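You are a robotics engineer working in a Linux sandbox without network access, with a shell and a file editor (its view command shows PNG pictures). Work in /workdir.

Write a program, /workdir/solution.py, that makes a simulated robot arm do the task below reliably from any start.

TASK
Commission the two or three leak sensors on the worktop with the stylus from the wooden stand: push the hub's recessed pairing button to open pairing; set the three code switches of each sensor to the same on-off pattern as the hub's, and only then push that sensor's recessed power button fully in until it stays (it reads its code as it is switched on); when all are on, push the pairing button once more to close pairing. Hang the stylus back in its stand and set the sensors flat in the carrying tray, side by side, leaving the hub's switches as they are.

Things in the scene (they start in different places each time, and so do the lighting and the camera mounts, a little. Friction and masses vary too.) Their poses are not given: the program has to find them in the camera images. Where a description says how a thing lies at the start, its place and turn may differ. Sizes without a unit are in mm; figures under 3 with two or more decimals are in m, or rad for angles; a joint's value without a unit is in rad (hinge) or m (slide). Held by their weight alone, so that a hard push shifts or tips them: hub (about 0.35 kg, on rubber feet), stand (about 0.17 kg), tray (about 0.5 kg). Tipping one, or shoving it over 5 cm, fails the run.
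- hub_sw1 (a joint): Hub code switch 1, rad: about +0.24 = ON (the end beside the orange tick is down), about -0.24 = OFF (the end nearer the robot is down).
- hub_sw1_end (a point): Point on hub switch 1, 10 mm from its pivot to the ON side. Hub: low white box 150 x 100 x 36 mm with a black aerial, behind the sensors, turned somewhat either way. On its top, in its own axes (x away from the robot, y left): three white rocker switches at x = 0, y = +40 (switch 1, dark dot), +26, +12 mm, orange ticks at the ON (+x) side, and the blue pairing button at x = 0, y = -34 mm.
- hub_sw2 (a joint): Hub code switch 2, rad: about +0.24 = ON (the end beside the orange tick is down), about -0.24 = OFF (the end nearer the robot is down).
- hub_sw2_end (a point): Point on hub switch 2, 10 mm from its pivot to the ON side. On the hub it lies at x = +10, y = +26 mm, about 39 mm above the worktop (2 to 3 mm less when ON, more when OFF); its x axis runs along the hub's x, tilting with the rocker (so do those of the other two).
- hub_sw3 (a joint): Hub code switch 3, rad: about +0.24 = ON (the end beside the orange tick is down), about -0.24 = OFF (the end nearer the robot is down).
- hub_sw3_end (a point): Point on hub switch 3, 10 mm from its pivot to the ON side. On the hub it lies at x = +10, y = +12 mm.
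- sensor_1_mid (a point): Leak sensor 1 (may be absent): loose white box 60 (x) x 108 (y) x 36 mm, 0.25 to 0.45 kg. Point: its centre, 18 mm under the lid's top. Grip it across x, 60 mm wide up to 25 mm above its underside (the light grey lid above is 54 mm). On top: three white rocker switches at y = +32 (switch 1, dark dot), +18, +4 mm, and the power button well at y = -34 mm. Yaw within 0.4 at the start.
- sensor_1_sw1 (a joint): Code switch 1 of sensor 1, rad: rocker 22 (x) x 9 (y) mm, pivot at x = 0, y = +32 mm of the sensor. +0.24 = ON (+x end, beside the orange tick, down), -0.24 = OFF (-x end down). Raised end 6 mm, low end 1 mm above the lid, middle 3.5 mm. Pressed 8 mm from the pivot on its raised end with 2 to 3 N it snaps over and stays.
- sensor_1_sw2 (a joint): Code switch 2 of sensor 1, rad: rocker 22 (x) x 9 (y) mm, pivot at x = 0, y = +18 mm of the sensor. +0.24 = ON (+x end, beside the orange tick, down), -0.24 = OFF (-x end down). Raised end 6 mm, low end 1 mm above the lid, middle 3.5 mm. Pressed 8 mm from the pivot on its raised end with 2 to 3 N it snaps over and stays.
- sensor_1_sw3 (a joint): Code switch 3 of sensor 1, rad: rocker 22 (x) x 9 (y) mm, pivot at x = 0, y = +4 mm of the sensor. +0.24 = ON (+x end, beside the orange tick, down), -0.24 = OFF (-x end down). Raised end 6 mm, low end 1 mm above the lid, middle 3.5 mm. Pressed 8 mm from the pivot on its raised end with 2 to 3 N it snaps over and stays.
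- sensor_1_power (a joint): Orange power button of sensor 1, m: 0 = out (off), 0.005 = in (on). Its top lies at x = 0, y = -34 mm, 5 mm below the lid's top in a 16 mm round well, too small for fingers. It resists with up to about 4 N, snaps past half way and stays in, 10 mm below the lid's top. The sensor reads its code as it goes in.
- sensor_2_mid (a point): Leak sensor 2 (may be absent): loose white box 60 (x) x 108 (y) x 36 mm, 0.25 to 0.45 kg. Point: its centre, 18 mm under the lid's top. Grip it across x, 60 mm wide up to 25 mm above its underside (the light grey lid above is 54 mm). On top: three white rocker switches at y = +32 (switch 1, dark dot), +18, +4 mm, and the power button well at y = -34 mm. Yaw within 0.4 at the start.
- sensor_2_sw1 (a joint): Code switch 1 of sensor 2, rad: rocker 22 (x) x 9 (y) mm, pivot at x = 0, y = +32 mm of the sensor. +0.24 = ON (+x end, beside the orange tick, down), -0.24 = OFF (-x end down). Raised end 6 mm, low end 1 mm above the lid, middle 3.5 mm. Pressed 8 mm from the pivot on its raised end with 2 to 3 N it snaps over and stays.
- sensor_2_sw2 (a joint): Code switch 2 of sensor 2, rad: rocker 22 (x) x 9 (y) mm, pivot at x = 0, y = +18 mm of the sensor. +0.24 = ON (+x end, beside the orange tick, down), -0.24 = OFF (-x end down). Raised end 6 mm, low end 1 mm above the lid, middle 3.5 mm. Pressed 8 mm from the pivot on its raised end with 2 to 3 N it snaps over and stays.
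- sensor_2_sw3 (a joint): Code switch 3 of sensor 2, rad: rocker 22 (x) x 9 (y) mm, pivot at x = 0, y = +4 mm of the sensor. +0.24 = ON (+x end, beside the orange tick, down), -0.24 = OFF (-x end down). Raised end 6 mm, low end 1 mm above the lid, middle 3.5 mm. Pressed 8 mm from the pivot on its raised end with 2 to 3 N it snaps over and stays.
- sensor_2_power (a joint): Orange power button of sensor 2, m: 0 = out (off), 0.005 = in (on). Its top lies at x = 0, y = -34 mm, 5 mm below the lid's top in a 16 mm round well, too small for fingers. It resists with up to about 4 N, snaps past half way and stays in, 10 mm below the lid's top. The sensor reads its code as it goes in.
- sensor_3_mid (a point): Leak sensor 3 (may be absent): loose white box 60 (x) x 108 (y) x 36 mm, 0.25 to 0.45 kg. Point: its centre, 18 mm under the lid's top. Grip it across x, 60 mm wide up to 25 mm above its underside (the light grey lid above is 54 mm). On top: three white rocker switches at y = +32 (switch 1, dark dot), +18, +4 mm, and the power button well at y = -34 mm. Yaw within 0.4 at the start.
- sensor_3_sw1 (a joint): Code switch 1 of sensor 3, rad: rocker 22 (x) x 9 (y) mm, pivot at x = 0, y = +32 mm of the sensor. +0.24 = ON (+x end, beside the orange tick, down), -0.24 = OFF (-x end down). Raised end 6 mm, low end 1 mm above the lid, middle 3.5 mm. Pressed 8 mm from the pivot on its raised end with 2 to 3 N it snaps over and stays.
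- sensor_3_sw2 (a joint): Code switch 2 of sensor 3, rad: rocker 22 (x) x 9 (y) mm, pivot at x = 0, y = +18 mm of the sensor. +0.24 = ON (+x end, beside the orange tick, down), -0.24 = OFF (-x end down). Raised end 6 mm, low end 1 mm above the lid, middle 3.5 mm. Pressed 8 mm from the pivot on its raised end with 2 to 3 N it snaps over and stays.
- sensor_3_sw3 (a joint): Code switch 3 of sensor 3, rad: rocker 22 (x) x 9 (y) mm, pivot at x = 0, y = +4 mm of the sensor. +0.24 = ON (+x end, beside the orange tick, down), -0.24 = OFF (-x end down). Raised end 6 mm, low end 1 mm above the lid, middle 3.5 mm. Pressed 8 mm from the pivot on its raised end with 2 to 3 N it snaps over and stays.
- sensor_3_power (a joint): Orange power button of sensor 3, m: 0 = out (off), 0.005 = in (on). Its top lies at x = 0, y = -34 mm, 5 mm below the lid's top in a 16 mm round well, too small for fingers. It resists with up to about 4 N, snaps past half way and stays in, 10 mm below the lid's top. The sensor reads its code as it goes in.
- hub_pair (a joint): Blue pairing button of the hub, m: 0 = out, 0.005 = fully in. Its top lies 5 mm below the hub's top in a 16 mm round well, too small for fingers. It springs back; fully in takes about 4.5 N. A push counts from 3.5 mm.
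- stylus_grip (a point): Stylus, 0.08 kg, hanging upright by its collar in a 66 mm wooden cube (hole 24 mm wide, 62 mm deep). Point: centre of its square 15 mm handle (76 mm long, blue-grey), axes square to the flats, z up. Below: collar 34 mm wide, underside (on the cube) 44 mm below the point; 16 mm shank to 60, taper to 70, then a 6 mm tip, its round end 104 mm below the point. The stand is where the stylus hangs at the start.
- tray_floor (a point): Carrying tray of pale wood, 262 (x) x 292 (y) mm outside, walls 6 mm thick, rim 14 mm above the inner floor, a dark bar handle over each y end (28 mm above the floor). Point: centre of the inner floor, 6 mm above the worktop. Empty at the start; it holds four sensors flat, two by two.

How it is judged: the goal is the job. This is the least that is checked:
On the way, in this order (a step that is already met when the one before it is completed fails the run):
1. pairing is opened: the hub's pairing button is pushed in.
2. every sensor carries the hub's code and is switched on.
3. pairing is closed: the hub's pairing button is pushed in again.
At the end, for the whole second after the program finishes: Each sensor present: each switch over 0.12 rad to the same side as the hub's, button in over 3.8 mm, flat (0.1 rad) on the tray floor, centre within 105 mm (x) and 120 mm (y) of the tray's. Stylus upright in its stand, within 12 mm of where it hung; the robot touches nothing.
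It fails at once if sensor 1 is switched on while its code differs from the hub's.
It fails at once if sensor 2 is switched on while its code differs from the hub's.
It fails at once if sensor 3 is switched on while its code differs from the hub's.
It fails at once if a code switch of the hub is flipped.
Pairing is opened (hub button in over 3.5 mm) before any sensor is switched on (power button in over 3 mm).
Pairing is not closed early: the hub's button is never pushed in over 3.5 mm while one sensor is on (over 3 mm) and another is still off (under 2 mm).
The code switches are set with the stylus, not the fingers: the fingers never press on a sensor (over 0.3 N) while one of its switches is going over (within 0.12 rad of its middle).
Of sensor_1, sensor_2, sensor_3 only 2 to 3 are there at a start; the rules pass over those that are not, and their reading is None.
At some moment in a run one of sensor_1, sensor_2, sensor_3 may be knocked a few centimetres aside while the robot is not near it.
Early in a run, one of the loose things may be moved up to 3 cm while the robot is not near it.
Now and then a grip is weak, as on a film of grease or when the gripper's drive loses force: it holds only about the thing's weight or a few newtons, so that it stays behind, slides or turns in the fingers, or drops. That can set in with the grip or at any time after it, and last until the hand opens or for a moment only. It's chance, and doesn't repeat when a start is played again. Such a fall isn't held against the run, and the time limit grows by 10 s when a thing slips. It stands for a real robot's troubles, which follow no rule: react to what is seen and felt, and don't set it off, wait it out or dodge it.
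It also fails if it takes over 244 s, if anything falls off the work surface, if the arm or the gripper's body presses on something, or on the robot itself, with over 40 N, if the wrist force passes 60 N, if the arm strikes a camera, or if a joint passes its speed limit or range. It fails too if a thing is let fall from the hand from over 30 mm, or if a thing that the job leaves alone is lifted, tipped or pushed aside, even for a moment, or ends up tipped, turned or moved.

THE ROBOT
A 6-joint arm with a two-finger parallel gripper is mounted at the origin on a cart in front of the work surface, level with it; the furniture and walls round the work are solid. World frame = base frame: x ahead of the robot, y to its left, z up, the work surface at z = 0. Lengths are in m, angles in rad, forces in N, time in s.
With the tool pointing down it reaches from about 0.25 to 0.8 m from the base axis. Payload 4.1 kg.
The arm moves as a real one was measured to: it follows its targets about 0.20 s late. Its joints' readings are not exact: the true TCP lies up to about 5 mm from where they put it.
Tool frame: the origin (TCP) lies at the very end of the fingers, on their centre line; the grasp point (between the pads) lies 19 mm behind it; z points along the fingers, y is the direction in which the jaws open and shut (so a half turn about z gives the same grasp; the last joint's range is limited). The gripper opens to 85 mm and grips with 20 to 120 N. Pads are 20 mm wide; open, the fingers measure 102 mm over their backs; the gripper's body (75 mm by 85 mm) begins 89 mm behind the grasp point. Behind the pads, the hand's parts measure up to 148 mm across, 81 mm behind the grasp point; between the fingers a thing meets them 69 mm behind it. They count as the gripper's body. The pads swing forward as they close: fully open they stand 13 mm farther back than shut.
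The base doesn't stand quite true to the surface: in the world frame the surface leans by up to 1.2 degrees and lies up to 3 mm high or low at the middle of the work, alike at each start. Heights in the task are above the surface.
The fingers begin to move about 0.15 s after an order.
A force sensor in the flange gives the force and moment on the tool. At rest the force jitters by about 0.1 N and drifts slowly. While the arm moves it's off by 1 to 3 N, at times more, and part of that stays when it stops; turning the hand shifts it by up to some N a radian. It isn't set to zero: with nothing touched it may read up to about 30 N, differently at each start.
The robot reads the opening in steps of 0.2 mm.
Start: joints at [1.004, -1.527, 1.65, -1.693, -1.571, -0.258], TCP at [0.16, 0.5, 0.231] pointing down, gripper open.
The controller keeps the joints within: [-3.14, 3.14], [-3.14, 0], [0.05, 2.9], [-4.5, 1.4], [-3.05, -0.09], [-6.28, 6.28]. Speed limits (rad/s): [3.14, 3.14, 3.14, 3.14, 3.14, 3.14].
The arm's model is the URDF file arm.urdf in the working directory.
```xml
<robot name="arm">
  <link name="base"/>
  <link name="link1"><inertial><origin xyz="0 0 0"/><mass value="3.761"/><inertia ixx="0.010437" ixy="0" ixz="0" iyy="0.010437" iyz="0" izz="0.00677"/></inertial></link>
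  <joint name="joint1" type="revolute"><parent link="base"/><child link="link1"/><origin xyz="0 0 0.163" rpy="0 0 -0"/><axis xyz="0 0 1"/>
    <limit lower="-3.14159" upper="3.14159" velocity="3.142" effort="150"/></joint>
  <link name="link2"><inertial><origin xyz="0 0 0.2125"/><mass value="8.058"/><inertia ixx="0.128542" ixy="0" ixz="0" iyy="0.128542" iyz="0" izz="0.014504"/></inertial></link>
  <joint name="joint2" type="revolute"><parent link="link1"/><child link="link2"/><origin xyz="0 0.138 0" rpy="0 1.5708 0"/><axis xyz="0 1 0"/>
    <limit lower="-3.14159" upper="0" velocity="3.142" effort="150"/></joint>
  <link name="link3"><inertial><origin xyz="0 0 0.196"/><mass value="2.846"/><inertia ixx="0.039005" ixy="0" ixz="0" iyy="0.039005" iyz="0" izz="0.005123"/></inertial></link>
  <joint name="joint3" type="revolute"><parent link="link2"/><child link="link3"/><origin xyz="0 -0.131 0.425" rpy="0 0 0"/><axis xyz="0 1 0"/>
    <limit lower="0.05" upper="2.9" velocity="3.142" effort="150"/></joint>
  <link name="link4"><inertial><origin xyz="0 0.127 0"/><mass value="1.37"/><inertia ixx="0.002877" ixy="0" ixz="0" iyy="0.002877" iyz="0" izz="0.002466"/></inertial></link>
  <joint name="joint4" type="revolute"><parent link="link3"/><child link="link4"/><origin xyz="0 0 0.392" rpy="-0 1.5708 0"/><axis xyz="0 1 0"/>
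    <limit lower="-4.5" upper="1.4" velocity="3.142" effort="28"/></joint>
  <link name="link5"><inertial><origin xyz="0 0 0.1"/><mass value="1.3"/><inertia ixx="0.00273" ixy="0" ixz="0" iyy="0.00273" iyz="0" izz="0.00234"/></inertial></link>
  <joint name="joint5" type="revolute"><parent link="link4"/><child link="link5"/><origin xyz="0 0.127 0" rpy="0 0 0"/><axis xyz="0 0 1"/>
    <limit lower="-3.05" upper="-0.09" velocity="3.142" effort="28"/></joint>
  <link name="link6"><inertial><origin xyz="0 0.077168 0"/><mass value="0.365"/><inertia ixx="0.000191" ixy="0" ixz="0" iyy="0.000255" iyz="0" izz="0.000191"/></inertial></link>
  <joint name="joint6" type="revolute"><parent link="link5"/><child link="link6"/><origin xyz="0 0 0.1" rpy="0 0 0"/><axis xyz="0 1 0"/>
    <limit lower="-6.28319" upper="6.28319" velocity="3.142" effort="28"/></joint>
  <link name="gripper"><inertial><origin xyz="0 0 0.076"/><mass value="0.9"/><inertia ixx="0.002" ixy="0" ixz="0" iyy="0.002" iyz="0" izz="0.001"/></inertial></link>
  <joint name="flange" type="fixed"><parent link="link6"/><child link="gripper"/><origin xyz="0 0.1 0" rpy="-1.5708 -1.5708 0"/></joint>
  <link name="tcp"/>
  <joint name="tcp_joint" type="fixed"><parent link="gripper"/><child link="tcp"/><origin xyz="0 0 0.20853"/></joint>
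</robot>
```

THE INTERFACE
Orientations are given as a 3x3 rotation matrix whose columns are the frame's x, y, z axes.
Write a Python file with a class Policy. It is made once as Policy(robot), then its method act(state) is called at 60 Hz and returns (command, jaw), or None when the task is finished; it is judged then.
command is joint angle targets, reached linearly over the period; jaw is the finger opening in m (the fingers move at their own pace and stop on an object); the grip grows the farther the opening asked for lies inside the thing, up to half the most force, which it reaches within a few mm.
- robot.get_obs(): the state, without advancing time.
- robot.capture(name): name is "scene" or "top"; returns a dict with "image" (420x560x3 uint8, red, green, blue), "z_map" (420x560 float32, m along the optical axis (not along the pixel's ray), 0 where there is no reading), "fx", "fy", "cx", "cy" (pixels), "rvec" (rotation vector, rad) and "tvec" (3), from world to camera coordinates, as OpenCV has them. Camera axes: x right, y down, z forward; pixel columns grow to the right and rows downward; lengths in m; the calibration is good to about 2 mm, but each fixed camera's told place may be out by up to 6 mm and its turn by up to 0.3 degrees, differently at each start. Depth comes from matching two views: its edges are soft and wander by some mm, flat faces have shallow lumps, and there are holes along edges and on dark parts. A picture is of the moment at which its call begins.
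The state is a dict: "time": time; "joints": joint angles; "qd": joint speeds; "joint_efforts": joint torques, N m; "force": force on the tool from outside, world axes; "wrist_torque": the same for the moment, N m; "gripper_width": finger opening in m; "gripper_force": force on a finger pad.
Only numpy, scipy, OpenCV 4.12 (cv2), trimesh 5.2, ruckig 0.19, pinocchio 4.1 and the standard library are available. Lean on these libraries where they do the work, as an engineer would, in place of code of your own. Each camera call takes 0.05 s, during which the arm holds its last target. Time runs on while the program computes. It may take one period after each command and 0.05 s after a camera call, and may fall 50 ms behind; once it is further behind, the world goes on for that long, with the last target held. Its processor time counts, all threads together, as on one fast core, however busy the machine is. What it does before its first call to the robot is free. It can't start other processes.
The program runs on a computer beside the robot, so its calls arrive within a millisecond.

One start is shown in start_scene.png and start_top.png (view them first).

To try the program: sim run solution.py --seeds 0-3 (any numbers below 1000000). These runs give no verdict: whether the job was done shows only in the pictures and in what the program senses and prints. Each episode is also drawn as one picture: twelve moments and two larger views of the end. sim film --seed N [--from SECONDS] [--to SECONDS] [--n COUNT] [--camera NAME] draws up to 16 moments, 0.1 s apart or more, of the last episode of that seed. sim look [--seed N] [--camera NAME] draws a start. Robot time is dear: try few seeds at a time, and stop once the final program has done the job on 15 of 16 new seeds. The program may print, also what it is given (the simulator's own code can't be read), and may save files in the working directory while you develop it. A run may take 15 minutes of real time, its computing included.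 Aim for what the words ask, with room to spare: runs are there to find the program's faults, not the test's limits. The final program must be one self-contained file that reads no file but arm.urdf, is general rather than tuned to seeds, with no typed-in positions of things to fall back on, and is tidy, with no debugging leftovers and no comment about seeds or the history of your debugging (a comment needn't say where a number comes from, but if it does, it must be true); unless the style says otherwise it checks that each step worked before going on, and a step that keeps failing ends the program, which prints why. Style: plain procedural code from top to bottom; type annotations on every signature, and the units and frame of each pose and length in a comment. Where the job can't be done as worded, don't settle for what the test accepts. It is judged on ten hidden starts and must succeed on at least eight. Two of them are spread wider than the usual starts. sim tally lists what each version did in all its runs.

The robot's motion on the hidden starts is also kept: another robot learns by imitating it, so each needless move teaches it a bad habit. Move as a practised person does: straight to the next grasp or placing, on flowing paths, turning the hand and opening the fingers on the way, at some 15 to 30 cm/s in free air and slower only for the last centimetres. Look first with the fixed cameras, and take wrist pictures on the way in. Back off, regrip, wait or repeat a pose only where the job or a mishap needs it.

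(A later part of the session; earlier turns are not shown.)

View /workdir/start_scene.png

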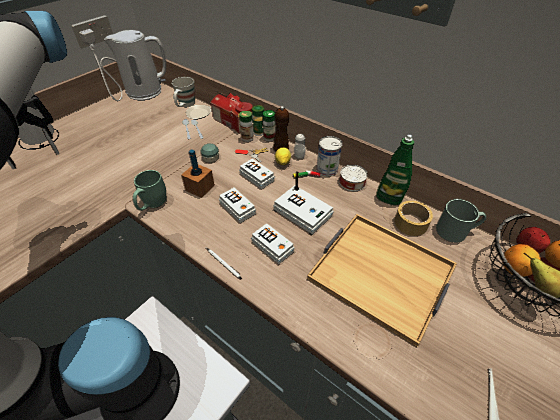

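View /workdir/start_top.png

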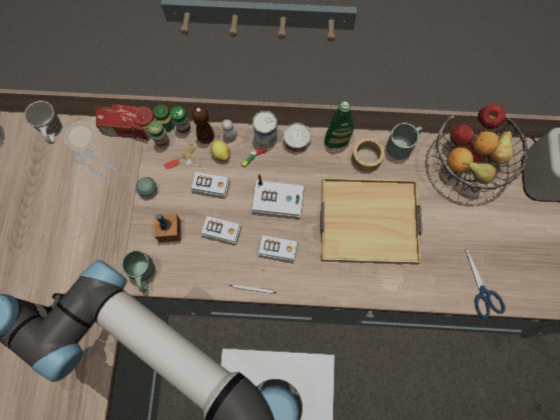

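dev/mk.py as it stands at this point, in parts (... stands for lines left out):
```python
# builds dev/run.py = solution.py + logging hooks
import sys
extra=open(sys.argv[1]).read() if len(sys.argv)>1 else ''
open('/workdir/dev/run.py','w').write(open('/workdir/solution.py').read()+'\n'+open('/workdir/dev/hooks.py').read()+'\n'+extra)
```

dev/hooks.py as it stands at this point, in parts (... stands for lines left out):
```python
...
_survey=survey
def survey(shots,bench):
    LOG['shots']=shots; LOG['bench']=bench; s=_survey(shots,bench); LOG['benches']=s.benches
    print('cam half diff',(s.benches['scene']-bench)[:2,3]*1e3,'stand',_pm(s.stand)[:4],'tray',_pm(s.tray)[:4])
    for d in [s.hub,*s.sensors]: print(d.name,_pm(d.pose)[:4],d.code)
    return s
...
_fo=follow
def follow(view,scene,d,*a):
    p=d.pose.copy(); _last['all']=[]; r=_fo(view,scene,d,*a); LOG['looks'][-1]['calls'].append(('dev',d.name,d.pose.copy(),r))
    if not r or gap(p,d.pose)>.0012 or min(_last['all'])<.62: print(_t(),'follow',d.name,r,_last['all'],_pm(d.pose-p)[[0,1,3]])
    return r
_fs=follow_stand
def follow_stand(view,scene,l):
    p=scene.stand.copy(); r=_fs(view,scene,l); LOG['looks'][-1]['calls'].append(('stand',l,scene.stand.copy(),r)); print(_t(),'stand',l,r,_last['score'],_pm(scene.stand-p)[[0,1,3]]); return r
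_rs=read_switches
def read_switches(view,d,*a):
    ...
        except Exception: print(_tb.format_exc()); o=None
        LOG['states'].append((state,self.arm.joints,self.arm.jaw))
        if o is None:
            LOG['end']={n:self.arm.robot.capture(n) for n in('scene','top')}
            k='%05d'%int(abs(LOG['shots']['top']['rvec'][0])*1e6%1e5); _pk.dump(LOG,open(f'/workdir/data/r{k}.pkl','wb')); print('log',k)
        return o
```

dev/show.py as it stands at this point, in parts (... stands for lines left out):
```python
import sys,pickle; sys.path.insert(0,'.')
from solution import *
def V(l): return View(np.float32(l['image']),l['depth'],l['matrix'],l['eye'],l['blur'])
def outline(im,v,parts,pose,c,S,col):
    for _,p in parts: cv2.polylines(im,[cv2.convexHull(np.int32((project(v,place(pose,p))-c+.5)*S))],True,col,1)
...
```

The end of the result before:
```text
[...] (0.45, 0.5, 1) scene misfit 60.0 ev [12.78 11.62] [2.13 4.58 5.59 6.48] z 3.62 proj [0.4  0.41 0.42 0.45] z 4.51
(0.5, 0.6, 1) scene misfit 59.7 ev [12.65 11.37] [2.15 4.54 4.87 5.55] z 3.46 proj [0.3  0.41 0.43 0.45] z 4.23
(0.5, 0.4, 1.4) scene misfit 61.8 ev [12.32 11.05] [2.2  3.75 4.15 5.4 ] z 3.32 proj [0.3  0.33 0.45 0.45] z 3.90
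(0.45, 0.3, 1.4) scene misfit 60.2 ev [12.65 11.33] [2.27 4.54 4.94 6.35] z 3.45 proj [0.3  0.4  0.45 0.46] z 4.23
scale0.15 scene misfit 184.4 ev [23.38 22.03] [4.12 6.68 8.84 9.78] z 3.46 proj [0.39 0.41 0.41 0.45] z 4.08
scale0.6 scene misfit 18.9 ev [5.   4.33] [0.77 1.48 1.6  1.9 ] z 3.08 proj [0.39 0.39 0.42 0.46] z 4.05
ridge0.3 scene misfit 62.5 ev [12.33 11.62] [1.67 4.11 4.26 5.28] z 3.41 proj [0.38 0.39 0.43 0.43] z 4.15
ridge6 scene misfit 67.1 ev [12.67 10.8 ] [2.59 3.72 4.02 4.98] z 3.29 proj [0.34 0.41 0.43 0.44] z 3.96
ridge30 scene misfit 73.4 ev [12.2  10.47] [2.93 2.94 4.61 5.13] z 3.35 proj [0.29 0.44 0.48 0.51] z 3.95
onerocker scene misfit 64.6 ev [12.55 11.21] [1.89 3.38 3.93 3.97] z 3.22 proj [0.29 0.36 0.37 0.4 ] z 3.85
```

```bash
cd /workdir; python - <<'E'
s=open('solution.py').read()
def rep(a,b):
    global s
    assert s.count(a)==1,(s.count(a),a); s=s.replace(a,b)
def between(a,b,new):
    global s
    i=s.index(a); j=s.index(b,i); s=s[:i]+new+s[j:]
rep('''    blur: float                         # pixels
''','''    blur: float                         # pixels
    sharpen: float                      # strength of the camera's unsharp mask
''')
rep('''    return View(np.float32(shot["image"]), shot["z_map"], matrix, eye, 0.62 if name == "top" else 0.4)''',
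'''    blur, sharpen = (0.62, 0.0) if name == "top" else (0.4, 0.3)
    return View(np.float32(shot["image"]), shot["z_map"], matrix, eye, blur, sharpen)''')
rep("view.eye, 0.7)","view.eye, 0.7, 0.0)")
rep('''    return cv2.GaussianBlur(np.float32(counts.reshape(size[1], size[0], -1)) / fine ** 2, (5, 5), view.blur)
''','''    share = cv2.GaussianBlur(np.float32(counts.reshape(size[1], size[0], -1)) / fine ** 2, (5, 5), view.blur)
    return share + view.sharpen * (share - cv2.GaussianBlur(share, (5, 5), 1.0)) if view.sharpen else share
''')
between("def features(","def search(",'''def features(image: Array, shaded: bool) -> Array:
    """Warmth and brightness of an image; if shaded, brightness keeps only small dark marks."""
    red, green, blue = cv2.split(cv2.log(np.maximum(image, 0) + 15))
    warmth = red + green - 2 * blue
    if shaded:
        return cv2.merge([warmth, -cv2.morphologyEx(green, cv2.MORPH_BLACKHAT, np.ones((7, 7)))])
    return cv2.merge([0.4 * warmth, red])


''')
rep('''spread(seen / drawn, solid)), 5)
''','''spread(seen / drawn, solid)), 5)
            usual = np.median(shade[mask > 0])
            shade = np.where(np.abs(shade / usual - 1) < 0.2, usual, shade)
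''')
rep("def read_switches(view: View, device: Device, pose: Array, shaded: bool)","def read_switches(view: View, device: Device, pose: Array)")
rep('''        model = model_of(device, view, code)
        model.shaded = shaded
        misfits[code] = fit(view, model, pose, (), 0)[1]''','''        misfits[code] = fit(view, model_of(device, view, code), pose, (), 0)[1]''')
rep(''', poses[name], name == "scene")''',", poses[name])")
rep('''    button_depth: float = 5 * MM        # m under the lid
''','''    button_depth: float = 5 * MM        # m under the lid
    lead: Array = field(default_factory=lambda: np.zeros(6))    # m (bench): seen less told place of the hand here
''')
rep('''    stand: Array                        # pose of the centre of its top (bench)
''','''    stand: Array                        # pose of the centre of its top (bench)
    stand_lead: Array                   # m (bench): seen less told place of the hand at the stand
''')
between('''    top = make_view("top", shots["top"], benches["top"])''',"def in_sight(",'''    side, top = (make_view(name, shots[name], benches[name]) for name in ("scene", "top"))
    model = stand_model(True)
    from_top = fit(top, model, find_anywhere(top, model, STAND_HEIGHT, np.pi / 4, "stand"), LEVEL_STEPS, 4)[0]
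    stand = fit(side, model, search(side, model, [from_top], 20 * MM)[0][1], LEVEL_STEPS, 4)[0]
    tray = find_anywhere(top, tray_model(), TRAY_HEIGHT, 0.4, "tray")
    points = point_cloud(top)
    standing = (points[:, 0] > 0.25) & (points[:, 2] > 55 * MM) & (points[:, 2] < 0.25)
    standing &= np.linalg.norm(points[:, :2] - stand[:2], axis=1) > 55 * MM
    return Scene(benches, devices[0], devices[1:], stand, (stand - from_top) * (X + Y) / 2, tray, points[standing])


''')
rep('''    model.shaded = False
    rough''','''    model = replace(model, shaded=False)
    rough''')
rep("dataclass, field","dataclass, field, replace")
between("def follow(view","def skyline(",'''def others(scene: Scene, device: Device) -> list[Device]:
    """The hub and the sensors, but for one."""
    return [other for other in [scene.hub, *scene.sensors] if other is not device]


def follow(view: View, scene: Scene, device: Device, reach: float = 80 * MM, span: float = 0.6) -> bool:
    """Update a device's pose from a view; returns whether it was seen.

    If it is not where it was, it is sought within reach m and span rad.
    """
    model = model_of(device, view)
    score, pose = search(view, model, [device.pose], 6 * MM)[0]
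    if score < MATCH + 0.1 or gap(pose, device.pose) > 4 * MM:
        avoid = [other.pose for other in others(scene, device)]
        score, pose = search(view, model, turned(device.pose, span, 0.15), reach, avoid=avoid)[0]
    seen = score > (MATCH if gap(pose, device.pose) > 7 * MM else MATCH - 0.15)
    if seen:
        device.pose = fit(view, model, pose, LEVEL_STEPS, 4)[0]
    return seen


def follow_far(view: View, scene: Scene, hand: Array) -> None:
    """Update the devices that are in plain view, away from the hand's pose (bench)."""
    for device in [scene.hub, *scene.sensors]:
        if gap(device.pose, hand) > 0.1 and in_sight(view, device.pose):
            follow(view, scene, device)


def follow_stand(view: View, scene: Scene) -> bool:
    """Update the stand's pose from a view; returns whether the stylus hangs in it."""
    matches = [(*search(view, stand_model(loaded), turned(scene.stand, 0.3, 0.15), 45 * MM)[0], loaded)
               for loaded in (False, True)]
    score, pose, loaded = max(matches, key=lambda match: match[0])
    if score < MATCH:
        raise Failure("the stand is not to be seen")
    scene.stand = fit(view, stand_model(loaded), pose, LEVEL_STEPS, 4)[0]
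    return loaded


''')
rep('''FAST, NEAR, CREEP = 0.28, 0.08, 0.015 ''','''FAST, NEAR, CREEP = 0.28, 0.08, 0.014 ''')
rep("FIRM = 6.5                              #","FIRM = 9.0                              #")
rep('''    for index, pose in enumerate([*path, *[path[-1]] * 15]):
        steer(arm, pose)
        yield from tick(arm)
        height, force = measured(arm)[2], arm.state["force"][2]
''','''    for index, pose in enumerate([*path, *[path[-1]] * 20]):
        steer(arm, pose)
        yield from tick(arm)
        height, force = measured(arm)[2], arm.state["force"][2]
        if index >= len(path) and height < pose[2] + 3 * MM:
            break
''')
between("def sight_stylus(","# ---------------------------------------------------------------- pushing",'''def sight_stylus(arm: Arm, view: View, slack: float) -> bool:
    """Measure where the held stylus is and correct the tool; returns False if it has slipped.

    A change of up to slack m is an error of arm or camera, and is taken to be level. A larger
    one is a slip: the stylus has slid along the fingers or swung between their pads.
    """
    hand = hand_matrix(arm, arm.state["joints"])
    expected = to_pose(hand @ arm.tool @ to_matrix(TIP_TO_COLLAR * Z))
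    if not in_sight(view, expected):
        return True
    model, swing_step = stylus_model(), 0.012 * PITCH
    score, collar = search(view, model, [expected], slack + 4 * MM, 2 * MM)[0]
    collar = fit(view, model, collar, (0.8 * MM * X, 0.8 * MM * Y, swing_step), 4)[0]
    held = gap(collar, expected) < slack and abs(collar[4] - expected[4]) < 0.07
    if not held or score < 0.65:
        pads = hand @ to_matrix(PAD_CENTRE * Z)
        in_pads = np.linalg.solve(pads, to_matrix(expected))
        guesses = [to_pose(pads @ to_matrix(swing * PITCH) @ in_pads @ to_matrix(slide * Z))
                   for swing in np.arange(-0.75, 0.76, 0.15) for slide in np.arange(-70, 21, 10) * MM]
        best, slipped = search(view, model, guesses, 6 * MM)[0]
        held = best < max(score + 0.05, MATCH) if held else best < MATCH
        if held:
            return True
        ray = slipped[:3] - view.eye
        slipped[:3] = view.eye + ray * ((expected[:3] - view.eye) @ hand[:3, 1]) / (ray @ hand[:3, 1])
        collar = fit(view, model, slipped, (0.8 * MM * np.r_[hand[:3, 0], 0, 0, 0], 0.8 * MM * Z, swing_step), 5)[0]
        arm.tool = np.linalg.solve(hand, to_matrix(collar) @ to_matrix(-TIP_TO_COLLAR * Z))
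    else:
        arm.tool[:3, 3] = np.linalg.solve(hand, np.r_[place(collar, -TIP_TO_COLLAR * Z[:3]), 1])[:3]
    view.blind = [place(collar, 1.15 * corners) for _, corners in model.parts]
    return held


def hand_lead(arm: Arm) -> Array:
    """How far (m, bench, level) the camera sees the upright stylus beside the hand's told place."""
    return np.r_[(hand_matrix(arm, arm.joints)[:3, :3] @ arm.tool[:3, 3])[:2], 0, 0, 0, 0]


def carry_stylus(arm: Arm, scene: Scene, point: Array) -> Steps:
    """Bring the stylus upright with its tip to a point (m, bench), clear of all on the way.

    Returns the view taken there, and whether the stylus still sits in the hand as it did.
    """
    start = commanded(arm)
    goal = upright(point, start[3])
    yield from move(arm, over(start, goal, skyline(scene, start, goal, 30 * MM, STAND_HEIGHT) + 15 * MM))
    yield from settle(arm, 2 * MM)
    view = look(arm, scene)
    return view, sight_stylus(arm, view, 6 * MM + 0.012 * gap(start, goal))


def take_stylus(arm: Arm, scene: Scene) -> Steps:
    """Grip the hanging stylus and lift it out of the stand; its tip becomes the tool."""
    for _ in range(TRIES):
        arm.tool, arm.jaw = np.eye(4), STYLUS_OPENING
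        yaw = scene.stand[3] + np.pi / 2 * np.round((np.pi / 2 - scene.stand[3]) / (np.pi / 2))
        above = upright(np.r_[scene.stand[:2], STYLUS_TOP + 30 * MM], yaw) - scene.stand_lead
        yield from move(arm, over(commanded(arm), above, above[2]))
        view = look(arm, scene)
        if not follow_stand(view, scene):
            raise Failure("the stylus does not hang in its stand")
        grip = upright(scene.stand + GRIP_RISE * Z, yaw) - scene.stand_lead
        above = upright(np.r_[grip[:2], STYLUS_TOP + 12 * MM], yaw)
        yield from move(arm, [(above, FAST), (grip + 25 * MM * Z, 0.16), (grip, NEAR)], 0.25)
        yield from settle(arm, 6 * MM)
        yield from work_jaws(arm, 6 * MM)
        if 11 * MM < arm.state["gripper_width"] < 18 * MM:
            hanging = to_matrix(upright(scene.stand - HANG_DEPTH * Z, yaw))
            arm.tool = np.linalg.solve(hand_matrix(arm, arm.state["joints"]), hanging)
            yield from move(arm, [(commanded(arm) + (HANG_DEPTH + 22 * MM) * Z, 0.18)], 0.25)
            yield from settle(arm, 6 * MM)
            if arm.state["gripper_width"] > 11 * MM:
                arm.least_width = 10 * MM
                view = look(arm, scene)
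                if sight_stylus(arm, view, 12 * MM):
                    scene.stand_lead = hand_lead(arm)
                    follow_far(view, scene, measured(arm))
                    return
                yield from hang_stylus(arm, scene)
        print("the grip on the stylus did not hold; trying again")
        yield from work_jaws(arm, STYLUS_OPENING)
    raise Failure("the stylus could not be taken from its stand")


def hang_stylus(arm: Arm, scene: Scene) -> Steps:
    """Lower the held stylus into its stand and let go; the hand becomes the tool again."""
    for _ in range(TRIES):
        view, held = yield from carry_stylus(arm, scene, scene.stand + 22 * MM * Z)
        if not held:
            continue
        follow_stand(view, scene)
        mouth = upright(scene.stand, commanded(arm)[3])
        seat = mouth - HANG_DEPTH * Z
        legs = [(mouth + 10 * MM * Z, 0.15), (seat + 6 * MM * Z, NEAR), (seat - 10 * MM * Z, CREEP)]
        _, trace = yield from lower(arm, legs, mouth[2] + 8 * MM, 3.5)
        if trace[-1, 0] < seat[2] + 10 * MM:
            yield from let_go(arm, scene, STYLUS_OPENING)
            arm.tool = np.eye(4)
            return
        print("the stylus stopped short of its seat; trying again")
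    raise Failure("the stylus could not be hung in its stand")


''')
rep('''

# ---------------------------------------------------------------- the stylus
''','''

def let_go(arm: Arm, scene: Scene, opening: float) -> Steps:
    """Open the fingers to an opening (m), and look over the rest of the worktop meanwhile."""
    arm.jaw, arm.least_width = opening, 0.0
    yield from tick(arm)
    view = look(arm, scene, "top")
    follow_far(view, scene, measured(arm))
    if not any(in_tray(scene, sensor) for sensor in scene.sensors) and gap(measured(arm), scene.tray) > 0.4:
        score, pose = search(view, replace(tray_model(), shaded=False), turned(scene.tray, 0.15, 0.05), 48 * MM, 4 * MM)[0]
        scene.tray = pose if score > MATCH else scene.tray
    yield from work_jaws(arm, opening)


# ---------------------------------------------------------------- the stylus
''')
rep("STYLUS_OPENING = 45 * MM\n","PAD_CENTRE = 19 * MM                    # m from the TCP back to the grasp point\nSTYLUS_OPENING = 45 * MM\n")
rep('''    yield from carry_stylus(arm, scene, place(device.pose, np.r_[point[:2], HOVER]))
    view = look(arm, scene)
    if not sight_stylus(arm, view, 7 * MM):
        raise Slip
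    if not follow(view, scene, device) and in_sight(view, device.pose):
        raise Failure(f"{device.name} is not to be seen")
    return view
''','''    for _ in range(TRIES):
        before = device.pose
        view, held = yield from carry_stylus(arm, scene, place(device.pose, np.r_[point[:2], HOVER]))
        if not held:
            raise Slip
        if in_sight(view, device.pose) and not follow(view, scene, device) and not follow(view, scene, device, 0.2, np.pi / 2):
            raise Failure(f"{device.name} is not to be seen")
        if gap(device.pose, before) < 10 * MM:
            device.lead = hand_lead(arm)
            follow_far(view, scene, device.pose)
            return view
    raise Failure(f"{device.name} does not stay in its place")
''')
rep("read_switches(view, sensor, sensor.pose, True)","read_switches(view, sensor, sensor.pose)")
rep('''def commission(''','''def settle_code(arm: Arm, scene: Scene) -> Steps:
    """Where the cameras leave a hub switch in doubt, touch its supposedly low end very lightly."""
    hub = scene.hub
    for index in np.flatnonzero(np.abs(hub.code) < 0.75 * SURE):
        on = hub.code[index] > 0
        yield from aim(arm, scene, hub, BUTTON)
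        excess, _ = yield from push(arm, hub, rocker_end(hub, index, on), 9 * MM, 1.4, 0.004)
        hub.code[index] = SURE if on == (excess < 1.5 * MM) else -SURE


def commission(''')
rep('''    wanted = np.where(scene.hub.code > 0, 1, -1)
''','''    yield from settle_code(arm, scene)
    wanted = np.where(scene.hub.code > 0, 1, -1)
''')
between("GRIP_DEPTH = ","class Policy",'''GRIP_DEPTH = 35 * MM                    # m from a sensor's lid down to the TCP
LOOK_HEIGHT = 0.125                     # m: from here the open hand hides nothing of a sensor
SENSOR_OPENING = 76 * MM
SLOTS = MM * np.array([(47, 60), (-47, 60), (-47, -60)])    # the sensors' centres, in the tray's frame


def in_frame(pose: Array, points: Array) -> Array:
    """Points (m, bench) in the frame of a thing at a pose (bench)."""
    return (points - pose[:3]) @ to_matrix(pose)[:3, :3]


def in_tray(scene: Scene, sensor: Device) -> bool:
    """Whether a sensor lies on the tray's floor, within its walls."""
    corners = in_frame(scene.tray, place(sensor.pose, box(0, 0, 30, 54, -36)))
    return bool((np.abs(corners) < MM * np.array([129, 144, 3])).all())


def room(scene: Scene, sensor: Device, points: Array) -> float:
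    """Least level distance (m) from points (m, bench) to the hub and the sensors but this one."""
    return min(float((np.abs(in_frame(other.pose, points)[:, :2])
                      - MM * np.array((50, 75) if other.is_hub else (30, 54))).max(1).min())
               for other in others(scene, sensor))


def finger_corners(opening: float, along: float) -> Array:
    """Corners (m, a sensor's frame) of the fingers, at an opening and a place along it (m)."""
    return np.vstack([box(side * (opening / MM / 2 + 6), along / MM, 6, 11, 0) for side in (-1, 1)])


def choose_grip(scene: Scene, sensor: Device) -> tuple[float, float, float]:
    """Room for the fingers, their opening and their place along the sensor (all m) for the best grip."""
    grips = [(room(scene, sensor, place(sensor.pose, finger_corners(opening, along))), opening, along)
             for opening in (SENSOR_OPENING, 68 * MM) for along in MM * np.array([0, -12, 12, -24, 24, -36, 36])]
    return max(grips, key=lambda grip: min(grip[0], 4 * MM) + 0.3 * grip[1] - 0.05 * abs(grip[2]))


def choose_slot(scene: Scene, sensor: Device, along: float) -> Array:
    """Pose (bench) of the lid in the tray: the next slot, or the nearest place that is free."""
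    slot = SLOTS[sum(in_tray(scene, other) for other in scene.sensors if other is not sensor)]
    outline = np.vstack([box(0, 0, x, y, 0) for x in (0, 30) for y in (0, 27, 54)] + [finger_corners(SENSOR_OPENING, along)])
    spots = sorted(itertools.product(np.arange(-67, 68, 19) * MM, np.arange(-72, 73, 12) * MM),
                   key=lambda spot: gap(np.array(spot), slot))
    for spot in [slot, *spots]:
        pose = upright(place(scene.tray, np.r_[spot, LID_HEIGHT]), scene.tray[3])
        if room(scene, sensor, place(pose, outline)) > 4 * MM:
            return pose
    raise Failure(f"the tray has no free place for {sensor.name}")


def stow(arm: Arm, scene: Scene, sensor: Device) -> Steps:
    """Pick a sensor up and set it down in the tray."""
    start = commanded(arm)
    half_turn = np.pi * np.round(sensor.pose[3] / np.pi)    # either way round gives the same grip
    above = upright(sensor.pose + (LOOK_HEIGHT - LID_HEIGHT) * Z, sensor.pose[3] + np.pi / 2 - half_turn) - sensor.lead
    arm.jaw = SENSOR_OPENING
    yield from move(arm, over(start, above, skyline(scene, start, above, 60 * MM, STYLUS_TOP) + 15 * MM))
    view = look(arm, scene)
    if in_sight(view, sensor.pose) and not follow(view, scene, sensor):
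        raise Slip
    _, arm.jaw, along = choose_grip(scene, sensor)
    in_sensor = to_matrix(along * Y - GRIP_DEPTH * Z + (np.pi / 2 - half_turn) * YAW)
    grip = to_pose(to_matrix(sensor.pose) @ in_sensor) - sensor.lead
    legs = [(grip + 70 * MM * Z, FAST), (grip + 35 * MM * Z, 0.15), (grip, NEAR)]
    _, trace = yield from lower(arm, legs, grip[2] + 45 * MM, 6.0, 0.25)
    if trace[-1, 0] > grip[2] + 12 * MM:
        raise Slip
    yield from work_jaws(arm, 40 * MM)
    arm.least_width = 45 * MM
    slot = choose_slot(scene, sensor, along) + half_turn * YAW
    goal = to_pose(to_matrix(slot) @ in_sensor) - scene.hub.lead
    height = skyline(scene, grip, goal, 80 * MM, STYLUS_TOP) + 22 * MM
    legs = over(commanded(arm), goal + 30 * MM * Z, height) + [(goal + 5 * MM * Z, NEAR), (goal - 12 * MM * Z, 0.018)]
    landed, _ = yield from lower(arm, legs, goal[2] + 35 * MM, 7.0, 0.35)
    sensor.pose = slot
    yield from let_go(arm, scene, SENSOR_OPENING)


def find_again(arm: Arm, scene: Scene, sensor: Device) -> Steps:
    """After a mishap with a sensor, open the hand, lift it and find where the sensor now lies."""
    print(f"lost hold of {sensor.name}; looking for it")
    here = commanded(arm)
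    arm.jaw, arm.least_width = SENSOR_OPENING, 0.0
    yield from work_jaws(arm, SENSOR_OPENING)
    raised = upright(np.r_[here[:2], 0.2], here[3])
    aside = raised - 0.3 * np.sign(here[1]) * Y
    for pose in (raised, aside):
        yield from move(arm, [(pose, FAST)])
        yield from settle(arm, 20 * MM)
        for camera in ("scene", "top"):
            view = look(arm, scene, camera)
            follow_far(view, replace(scene, sensors=[other for other in scene.sensors if other is not sensor]), here)
            sensor.pose = upright(np.r_[here[:2], LID_HEIGHT], 0.0)
            if follow(view, scene, sensor, 0.25, np.pi):
                over_tray = (np.abs(in_frame(scene.tray, sensor.pose[:3])[:2]) < [0.131, 0.146]).all()
                ray = np.r_[view.eye - sensor.pose[:3], 0, 0, 0]
                sensor.pose = sensor.pose + over_tray * TRAY_HEIGHT * ray / ray[2]
                return
    raise Failure(f"{sensor.name} is not to be seen lying face up")


def fill_tray(arm: Arm, scene: Scene) -> Steps:
    """Set all the sensors in the tray, the nearest first unless it is hemmed in, and lift the hand."""
    for _ in range(len(scene.sensors) + 2 * TRIES):
        waiting = [sensor for sensor in scene.sensors if not in_tray(scene, sensor)]
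        if waiting:
            here = commanded(arm)
            sensor = min(waiting, key=lambda sensor: (choose_grip(scene, sensor)[0] < 3 * MM, gap(sensor.pose, here)))
            try:
                yield from stow(arm, scene, sensor)
            except Slip:
                yield from find_again(arm, scene, sensor)
            continue
        yield from move(arm, [(commanded(arm) + max(LOOK_HEIGHT - commanded(arm)[2], 0) * Z, FAST)])
        yield from settle(arm, 5 * MM)
        view = look(arm, scene)
        for sensor in scene.sensors:
            if in_sight(view, sensor.pose):
                follow(view, scene, sensor)
        if all(in_tray(scene, sensor) for sensor in scene.sensors):
            return
    raise Failure("the sensors could not all be set in the tray")


# ---------------------------------------------------------------- the job

def job(arm: Arm) -> Steps:
    """The whole job from top to bottom."""
    arm.joints = arm.state["joints"].copy()
    shots = {name: arm.robot.capture(name) for name in ("scene", "top")}
    arm.bench = find_bench([make_view(name, shot, np.eye(4)) for name, shot in shots.items()])
    scene = survey(shots, arm.bench)
    yield from take_stylus(arm, scene)
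    for device in [scene.hub, *round_trip(scene), scene.hub]:
        yield from with_stylus(arm, scene, device)
    yield from hang_stylus(arm, scene)
    yield from fill_tray(arm, scene)
    print("done")


''')
open('solution.py','w').write(s)
h=open('dev/hooks.py').read()
h=h.replace("""def follow_stand(view,scene,l):
    p=scene.stand.copy(); r=_fs(view,scene,l); LOG['looks'][-1]['calls'].append(('stand',l,scene.stand.copy(),r)); print(_t(),'stand',l,r,_last['score'],""","""def follow_stand(view,scene):
    p=scene.stand.copy(); _last['all']=[]; l=r=_fs(view,scene); LOG['looks'][-1]['calls'].append(('stand',l,scene.stand.copy(),r)); print(_t(),'stand',r,_last['all'],""")
h=h.replace("'tray',_pm(s.tray)[:4])","s.stand_lead[:2]*1e3,'tray',_pm(s.tray)[:4])")
h=h.replace("gap(p,d.pose)>.0012","gap(p,d.pose)>.003")
h=h.replace("            LOG['end']=","""            w=np.array([(s['time'],s['gripper_force'],s['gripper_width'],j) for s,_,j in LOG['states']]); held=(w[:,2]>w[:,3]+.004)&(np.roll(w[:,3],30)==w[:,3])&(abs(np.roll(w[:,2],8)-w[:,2])<.002)&(w[:,1]<40)
            if held.any(): print('WEAK FORCE',w[held][[0,-1],0],w[held,1].min())
            LOG['end']=""")
open('dev/hooks.py','w').write(h)
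x=open('dev/show.py').read().replace("l['blur'])","l['blur'],.3*(l['cam']=='scene'))"); open('dev/show.py','w').write(x)
E
OMP_NUM_THREADS=1 python dev/t8.py;  python dev/mk.py; time sim run dev/run.py --seeds 0,2,3,5
```

```text
0 1.31 [ 0.466  0.418  0.066 -0.022] [ 0.49  -0.368  0.006 -0.05 ] [array([-15.,  13.,  12.]), array([ 15., -17.,  15.]), array([-15., -23., -16.]), array([ 17., -20., -20.])]
1 1.04 [ 0.507  0.405  0.066 -0.18 ] [ 0.532 -0.308  0.006 -0.   ] [array([15.,  9., 15.]), array([ 13., -18., -19.]), array([-13., -14.,  13.])]
2 1.2 [0.471 0.321 0.066 0.068] [ 0.486 -0.28   0.006 -0.083] [array([-15.,  11.,  17.]), array([ 21., -17., -18.]), array([ 15., -16.,  17.]), array([ 18., -17.,  19.])]
3 1.2 [0.456 0.337 0.066 1.352] [ 0.442 -0.338  0.006 -0.05 ] [array([12., 13., 13.]), array([-15., -16.,  10.]), array([ 16., -16.,  14.]), array([ 12., -10.,   9.])]
4 1.17 [0.455 0.403 0.066 0.423] [ 0.488 -0.332  0.006 -0.   ] [array([16., 11., 12.]), array([-10., -12., -10.]), array([-13., -17.,  10.]), array([ 14., -16., -16.])]
5 1.21 [0.455 0.329 0.066 0.414] [ 0.44  -0.254  0.006  0.05 ] [array([-12.,  10.,  -4.]), array([ 17., -11.,   9.]), array([-13., -16., -15.]), array([  8., -17., -18.])]
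6 1.12 [ 0.474  0.385  0.066 -0.343] [ 0.502 -0.32   0.006  0.05 ] [array([ 10.,   9., -14.]), array([  5., -12.,   5.]), array([ 10., -16., -16.]), array([ 11., -14., -18.])]
7 1.06 [0.467 0.374 0.066 0.322] [ 0.478 -0.332  0.006 -0.   ] [array([-12.,  11., -12.]), array([ 13., -12., -15.]), array([ 15., -16.,  14.])]
8 1.13 [0.513 0.398 0.066 0.193] [ 0.502 -0.332  0.006  0.05 ] [array([-7., 10.,  9.]), array([  8., -13., -10.]), array([-14., -17.,  10.]), array([16., -9., 13.])]
9 0.99 [0.457 0.386 0.066 0.365] [ 0.532 -0.308  0.006  0.05 ] [array([-13.,  15., -12.]), array([-11., -15.,  13.]), array([ 16., -18.,  18.])]
10 1.16 [ 0.484  0.377  0.066 -0.127] [ 0.488 -0.308  0.006 -0.083] [array([-16.,   8., -14.]), array([-12., -17.,  11.]), array([-16., -20.,   8.]), array([ 10., -16., -11.])]
11 1.18 [ 0.492  0.363  0.066 -0.056] [ 0.442 -0.304  0.006 -0.05 ] [array([13., 10., 13.]), array([-16., -15., -18.]), array([ 24., -23., -16.]), array([-15., -23.,  23.])]
seed 0: ran (59.97 s, 1.23 s of it while the program computed)
  peaks (forces smoothed over 0.04 s; joint_speed as a share of its limit): {'wrist_N': 22.71, 'joint_speed': 0.28}
  printed:
    cam half diff [-2.3  0.5] stand [465.6 417.8  66.   -1.2] [0.7 2. ] tray [ 490.2 -368.     6.    -2.9]
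    the hub [ 601.7 -111.8   36.   -14.3] [-15.2  11.9  11.4]
    sensor 1 [446.4  80.1  36.  -25.8] [ 15.1 -16.1  14.2]
    sensor 2 [539.7 200.9  36.  -10.7] [-14.7 -24.2 -16.4]
    sensor 3 [446.3 256.2  36.    2.2] [ 17.4 -20.9 -23.1]
    2.7 stand True [0.48, 0.9] [0.2 0.5 0.1]
    5.0 stylus True [0.91] tool [  1.5  -7.7 -74.3] d [-0.4 -7.2 -0. ] pitch 0.4
    7.7 stylus True [0.8] tool [ -7.   -4.1 -74.3] d [-8.5  3.7  0. ] pitch -0.3
    9.3 push the hub [  0. -34. -10.] excess -1.5 drop 1.1
    11.0 stylus True [0.75] tool [ -5.5  -5.3 -72.8] d [ 2.  -2.4  0. ] pitch 1.0
    12.1 push sensor 1 [-7.5 32.   1.7] excess 0.1 drop 2.9
    13.2 push sensor 1 [ 7.5 18.   1.7] excess 0.5 drop 3.3
    14.0 stylus True [0.75] tool [ -5.5  -4.  -73.1] d [-0.2  1.5  0. ] pitch 0.4
    14.0 read sensor 1 [-9.1  9.7 15.1]
    15.5 push sensor 1 [  0. -34. -10.] excess -0.3 drop 7.3
    17.1 stylus True [0.72] tool [ -3.8  -5.2 -72.7] d [ 1.9 -1.4  0. ] pitch 1.4
    18.0 push sensor 3 [-7.5 32.   1.7] excess 1.2 drop 2.7
    19.2 push sensor 3 [ 7.5 18.   1.7] excess 0.3 drop 2.9
    20.2 push sensor 3 [7.5 4.  1.7] excess 0.2 drop 2.6
    21.0 stylus True [0.85] tool [ -2.5  -6.  -73.6] d [ 0.5 -0.3  0. ] pitch 0.3
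    21.0 read sensor 3 [-14.4  15.5  14.4]
    22.6 push sensor 3 [  0. -34. -10.] excess -0.0 drop 7.0
    23.6 stylus True [0.91] tool [ -2.9  -6.5 -73.6] d [-0.3 -0.5  0. ] pitch 0.1
    24.6 push sensor 2 [ 7.5 18.   1.7] excess 0.6 drop 2.7
    25.7 push sensor 2 [7.5 4.  1.7] excess 0.3 drop 2.9
    26.4 stylus True [0.85] tool [ -3.2  -6.2 -74. ] d [-0.7  0.7  0. ] pitch -0.1
    26.4 read sensor 2 [-12.5  13.3  13.4]
    28.1 push sensor 2 [  0. -34. -10.] excess -0.2 drop 7.2
    29.9 stylus True [0.78] tool [ -7.2  -4.1 -73.8] d [-3.8  1.9  0. ] pitch -0.1
    31.5 push the hub [  0. -34. -10.] excess -1.1 drop 0.6
    34.3 stylus True [0.91] tool [ -0.8  -6.7 -72.8] d [ 6.7 -3.4  0. ] pitch 0.5
    34.3 stand False [0.87, 0.49] [3.4 0.1 0.1]
    35.9 lower True z 7.4 F 11.1 w 14.0
    38.9 lower False z 4.1 F -0.5 w 76.0
    42.8 lower True z 6.3 F 13.5 w 56.1
    46.3 lower False z 4.2 F -0.0 w 76.0
    49.4 lower True z 6.6 F 13.9 w 55.9
    49.4 follow sensor 2 True [0.13, 0.86] [-46.1   7.1  -0. ]
    53.3 lower False z 4.1 F 0.0 w 76.0
    57.3 lower True z 5.1 F 12.5 w 56.1
    57.4 follow sensor 1 True [0.59, 0.58] [-3.5  1.7 -0.1]
    57.4 follow sensor 3 True [0.8] [-3.4  0.9  0.5]
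    58.5 follow sensor 2 True [0.61, 0.61] [-6.9 -0.2 -0.8]
    done
    log 24219
seed 2: ran (56.95 s, 1.08 s of it while the program computed)
  peaks (forces smoothed over 0.04 s; joint_speed as a share of its limit): {'wrist_N': 31.44, 'joint_speed': 0.26}
  printed:
    cam half diff [-5.   1.3] stand [470.8 320.6  66.    4.1] [ 0.4 -0. ] tray [ 485.8 -279.8    6.    -4.8]
    the hub [649.7 -31.9  36.   -9.1] [-15.5  11.   15.1]
    sensor 1 [465.1 153.8  36.  -17.2] [ 18.1 -16.5 -18.7]
    sensor 2 [560.1  98.4  36.  -15. ] [ 15.  -16.8  15.2]
    sensor 3 [571.9 273.3  36.    2.6] [ 17.1 -17.9  19.1]
    2.7 stand True [0.52, 0.88] [-0.  -0.2 -0. ]
    5.0 stylus True [0.84] tool [  0.1  -4.2 -74.3] d [ 0.2 -4.   0. ] pitch 0.6
    7.2 stylus True [0.77] tool [ -0.8  -1.9 -74.3] d [-1.   2.3  0. ] pitch 0.3
    8.7 push the hub [  0. -34. -10.] excess 0.5 drop 0.8
    10.2 stylus True [0.85] tool [ -0.7  -3.8 -74.8] d [-0.1 -1.5  0. ] pitch 0.5
    11.2 push sensor 2 [-7.5 32.   1.7] excess -0.1 drop 3.4
    12.4 push sensor 2 [ 7.5 18.   1.7] excess -0.0 drop 2.6
    13.3 stylus True [0.8] tool [ -0.7  -3.7 -74.7] d [0.1 0.1 0. ] pitch 0.6
    13.3 read sensor 2 [-16.8  13.3  15.4]
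    14.8 push sensor 2 [  0. -34. -10.] excess -0.2 drop 7.4
    16.1 stylus True [0.75] tool [ -1.5  -3.6 -74.5] d [-0.8  0.   0. ] pitch 1.2
    17.1 push sensor 1 [-7.5 32.   1.7] excess -0.1 drop 4.0
    18.2 push sensor 1 [ 7.5 18.   1.7] excess -0.0 drop 3.2
    19.4 push sensor 1 [7.5 4.  1.7] excess -0.1 drop 2.7
    20.1 stylus True [0.8] tool [  1.2  -5.2 -74.4] d [ 2.8 -1.7  0. ] pitch -1.3
    20.1 read sensor 1 [-18.5  12.8  15. ]
    21.6 push sensor 1 [  0. -34. -10.] excess -0.1 drop 6.9
    23.1 stylus True [0.75] tool [ -0.6  -3.3 -74.3] d [-1.8  1.9  0. ] pitch 0.9
    24.1 push sensor 3 [-7.5 32.   1.7] excess 0.7 drop 3.6
    25.2 push sensor 3 [ 7.5 18.   1.7] excess -0.2 drop 2.7
    26.1 stylus True [0.87] tool [  0.8  -4.8 -74.5] d [ 1.2 -1.3  0. ] pitch 0.3
    26.1 read sensor 3 [-12.7  18.9  15.1]
    27.6 push sensor 3 [  0. -34. -10.] excess 0.2 drop 6.9
    29.4 stylus True [0.77] tool [ -0.4  -2.7 -74.7] d [-1.3  2.3  0. ] pitch 0.1
    30.9 push the hub [  0. -34. -10.] excess 0.1 drop 0.6
    33.2 stylus True [0.83] tool [  0.4  -4.7 -74.8] d [ 0.8 -1.9  0. ] pitch 0.7
    33.2 stand False [0.88, 0.47] [-0.1  0.1  0.1]
    34.9 lower True z 5.4 F 9.9 w 13.7
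    37.8 lower False z 4.1 F -0.3 w 76.0
    41.4 lower True z 7.9 F 15.0 w 56.1
    44.7 lower False z 4.1 F -0.0 w 76.0
    47.7 lower True z 7.8 F 16.5 w 55.9
    51.1 lower False z 4.2 F -0.7 w 76.0
    54.3 lower True z 12.2 F 24.1 w 55.1
    54.4 follow sensor 2 False [0.3, 0.32] [0. 0. 0.]
    54.4 follow sensor 3 True [0.23, 0.74] [-20.7  21.4   0.9]
    done
    log 99826
seed 3: ran (55.99 s, 1.52 s of it while the program computed)
  peaks (forces smoothed over 0.04 s; joint_speed as a share of its limit): {'wrist_N': 21.66, 'joint_speed': 0.43}
  printed:
    cam half diff [-0.5  2.5] stand [455.9 337.2  66.   77.5] [ 0.1 -0.3] tray [ 442.2 -338.     6.    -2.9]
    the hub [ 667.1 -107.7   36.    -2.2] [11.7 14.4 11.6]
    sensor 1 [552.9   2.6  36.    8.4] [-15.3 -16.2  10.1]
    sensor 2 [632.1 194.8  36.  -24.9] [ 15.8 -12.2  11.2]
    sensor 3 [502.2 170.5  36.   17.7] [ 13.9 -12.5  11.9]
    2.7 stand True [0.54, 0.87] [-0.3 -0.  -0.2]
    5.0 stylus True [0.84] tool [  0.3  -2.1 -74.3] d [ 0.6 -2.1  0. ] pitch 0.8
    7.6 stylus True [0.55, 0.56] tool [  0.3  -2.1 -74.3] d [0. 0. 0.] pitch -0.4
    9.4 push the hub [  0. -34. -10.] excess -2.4 drop 0.8
    10.8 stylus True [0.84] tool [ -0.3  -2.4 -71.9] d [ 0.5 -2.2 -0. ] pitch 0.1
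    11.8 push sensor 1 [ 7.5 32.   1.7] excess 0.7 drop 3.3
    12.9 push sensor 1 [ 7.5 18.   1.7] excess 0.4 drop 2.7
    13.7 stylus True [0.8] tool [  0.3  -3.  -72.5] d [ 0.1 -0.2  0. ] pitch 0.1
    13.7 read sensor 1 [10.3 42.3  7.1]
    15.2 push sensor 1 [  0. -34. -10.] excess -0.3 drop 6.8
    16.7 stylus True [0.88] tool [ -0.5  -2.3 -72.2] d [-0.6  0.5  0. ] pitch 0.0
    17.7 push sensor 3 [ 7.5 18.   1.7] excess 1.3 drop 2.6
    18.5 stylus True [0.84] tool [  1.1  -3.3 -72.8] d [ 1.  -0.6  0. ] pitch -0.9
    18.5 read sensor 3 [11.6 19.3 15. ]
    19.9 push sensor 3 [  0. -34. -10.] excess 0.4 drop 7.3
    21.2 stylus True [0.82] tool [ -1.1  -1.8 -73.2] d [-2.5  1.7  0. ] pitch 1.5
    22.1 push sensor 2 [ 7.5 18.   1.7] excess 1.2 drop 3.2
    23.0 stylus True [0.71] tool [ -0.6  -3.  -73.8] d [-0.1 -0.8  0. ] pitch 1.1
    23.0 read sensor 2 [14.6 17.8  9.4]
    24.5 push sensor 2 [  0. -34. -10.] excess 0.3 drop 7.4
    26.3 stylus True [0.57, 0.58] tool [ -0.3  -3.3 -74.1] d [0. 0. 0.] pitch 0.3
    28.1 push the hub [  0. -34. -10.] excess -2.2 drop 0.9
    30.7 stylus True [0.85] tool [ -1.4  -1.2 -71.9] d [-0.1  0.3  0. ] pitch -0.2
    30.7 stand False [0.71, 0.52] [ 0.2 -0.1  0.5]
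    32.2 lower True z 8.3 F 11.6 w 13.7
    32.2 follow sensor 1 True [0.08, 0.89] [-17.2  51.1   0.2]
    35.3 lower False z 4.1 F -0.6 w 76.0
    38.7 lower True z 4.4 F 14.7 w 56.1
    42.0 lower False z 4.1 F -0.6 w 76.0
    45.1 lower True z 4.5 F 16.3 w 56.1
    49.0 lower False z 4.0 F -0.5 w 76.0
    53.3 lower True z 1.8 F 13.1 w 56.1
    53.3 follow sensor 1 False [0.34, 0.34] [0. 0. 0.]
    done
    log 44498
seed 5: ran (76.4 s, 2.2 s of it while the program computed)
  peaks (forces smoothed over 0.04 s; joint_speed as a share of its limit): {'wrist_N': 25.64, 'joint_speed': 0.35}
  printed:
    cam half diff [2.3 2.1] stand [455.2 329.6  66.   23.7] [-1.1  0.1] tray [ 439.8 -253.8    6.     2.9]
    the hub [680.1 -14.6  36.   12.9] [-12.6  10.8  -3.9]
    sensor 1 [484.3 199.9  36.  -10.3] [ 17.3 -11.3   9.3]
    sensor 2 [621.5 153.3  36.   -7.2] [-13.4 -15.4 -13.9]
    sensor 3 [511.   34.   36.  -21.5] [  9.9 -16.8 -19.2]
    2.8 stand True [0.5, 0.91] [ 0.1  0.5 -0.5]
    5.1 stylus True [0.75] tool [  1.3  -4.  -74.3] d [ 0.8 -5.2  0. ] pitch 0.7
    7.4 stylus True [0.74] tool [ -1.6   3.3 -74.2] d [-3.   7.4  0.1] pitch 2.8
    8.2 push the hub [  0. -34. -10.] excess 10.0 drop 0.2
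    a push on the hub did not end where it should; feeling for the lid
    8.9 stylus False [0.68, 0.65] tool [ -2.3   3.3 -66.2] d [-0.7 -0.   8. ] pitch 1.3
    the stylus has slipped; taking it afresh
    11.1 stylus True [0.76] tool [ -4.7   5.2 -66.2] d [-2.4  1.8  0.1] pitch 0.1
    11.1 stand False [0.86, 0.49] [ 0.   0.4 -0.5]
    12.3 lower True z 14.0 F 22.2 w 14.0
    13.4 stand True [0.47, 0.9] [5.4 5.9 0.4]
    15.7 stylus True [0.74] tool [  2.8  -4.7 -74.3] d [ 1.3 -0.9  0. ] pitch 0.6
    17.9 stylus True [0.74] tool [ -0.8   2.5 -74.2] d [-3.6  7.2  0.1] pitch 3.2
    19.4 push the hub [  0. -34. -10.] excess 0.8 drop 4.7
    20.9 stylus True [0.69] tool [  0.2  -3.8 -75. ] d [ 1.  -5.5 -0. ] pitch 0.4
    22.0 push sensor 2 [ 7.5 18.   1.7] excess -0.1 drop 3.2
    22.8 stylus True [0.66] tool [ -0.6  -7.2 -75. ] d [-0.7 -3.5  0. ] pitch 1.7
    22.8 read sensor 2 [-5.5 11.6 -9.6]
    24.3 push sensor 2 [  0. -34. -10.] excess -0.0 drop 6.9
    25.6 stylus True [0.59, 0.56] tool [ -0.6  -7.2 -74.9] d [0. 0. 0.] pitch 1.1
    26.9 push sensor 1 [-7.5 32.   1.7] excess -2.3 drop 1.5
    27.9 push sensor 1 [ 7.5 18.   1.7] excess 2.2 drop 0.6
    29.2 push sensor 1 [-7.5  4.   1.7] excess -2.3 drop 0.9
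    30.0 stylus True [0.56, 0.56] tool [ -1.1  -6.1 -73.7] d [0. 0. 0.] pitch 0.6
    30.0 read sensor 1 [11.7 16.7  9.4]
    30.9 stylus True [0.6, 0.58] tool [ -1.1  -6.1 -73.7] d [0. 0. 0.] pitch 0.7
    32.1 push sensor 1 [-7.5 32.   1.7] excess -1.1 drop 2.6
    33.3 push sensor 1 [-7.5  4.   1.7] excess -0.7 drop 0.4
    34.1 stylus True [0.56, 0.56] tool [ -1.5  -5.4 -72.8] d [0. 0. 0.] pitch 0.6
    34.1 read sensor 1 [11.8 12.3 10.6]
    35.0 stylus True [0.62, 0.59] tool [ -1.5  -5.4 -72.8] d [0. 0. 0.] pitch 1.3
    36.1 push sensor 1 [-7.5 32.   1.7] excess 0.4 drop 3.0
    37.4 push sensor 1 [-7.5  4.   1.7] excess -0.4 drop 2.2
    38.1 stylus True [0.58, 0.58] tool [ -1.5  -5.3 -72.8] d [0. 0. 0.] pitch 0.9
    38.1 read sensor 1 [-14.5   9.7   8.7]
    39.0 stylus True [0.64, 0.64] tool [ -1.5  -5.3 -72.8] d [0. 0. 0.] pitch 1.4
    40.1 push sensor 1 [-7.5  4.   1.7] excess 0.7 drop 2.7
    40.8 stylus True [0.59, 0.59] tool [ -1.4  -5.6 -73.2] d [0. 0. 0.] pitch 0.3
    40.8 read sensor 1 [-13.8   7.5 -10.4]
    42.4 push sensor 1 [  0. -34. -10.] excess 0.9 drop 7.5
    43.5 stylus True [0.67] tool [ -0.6  -3.3 -74. ] d [0.4 3.1 0. ] pitch 0.6
    44.5 push sensor 3 [-7.5 32.   1.7] excess -0.1 drop 3.7
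    45.6 push sensor 3 [ 7.5 18.   1.7] excess 0.0 drop 3.1
    46.4 stylus True [0.57, 0.56] tool [ -0.7  -3.3 -74. ] d [0. 0. 0.] pitch 1.5
    46.4 read sensor 3 [-10.3  10.4 -15.6]
    48.1 push sensor 3 [  0. -34. -10.] excess -0.3 drop 6.8
    49.5 stylus True [0.75] tool [ -1.   -0.2 -73.6] d [-0.3  2.9  0. ] pitch 2.1
    50.9 push the hub [  0. -34. -10.] excess 1.3 drop 0.6
    53.3 stylus True [0.75] tool [  2.9  -4.6 -74.9] d [ 3.9 -3.2 -0. ] pitch 0.3
    53.3 stand False [0.86, 0.47] [-1.4 -1.6  0.2]
    55.0 lower True z 5.3 F 9.0 w 13.7
    56.8 follow sensor 1 True [0.03, 0.83] [ 14.  -27.8   0.4]
    58.0 lower False z 4.0 F 0.1 w 76.0
    61.0 lower True z 6.9 F 15.3 w 56.3
    63.9 lower False z 4.1 F -0.4 w 76.0
    66.6 lower True z 6.4 F 17.1 w 56.3
    70.1 lower False z 4.0 F -0.2 w 76.0
    73.8 lower True z 4.9 F 13.9 w 56.3
    73.8 follow sensor 3 False [0.23, 0.26] [0. 0. 0.]
    done
    log 89507
seed 0 drawn, picture: /workdir/pics/film_20_0.png
seed 2 drawn, picture: /workdir/pics/film_20_2.png
seed 3 drawn, picture: /workdir/pics/film_20_3.png
seed 5 drawn, picture: /workdir/pics/film_20_5.png
4 run

real	3m27.843s
user	0m0.028s
sys	0m0.013s
```

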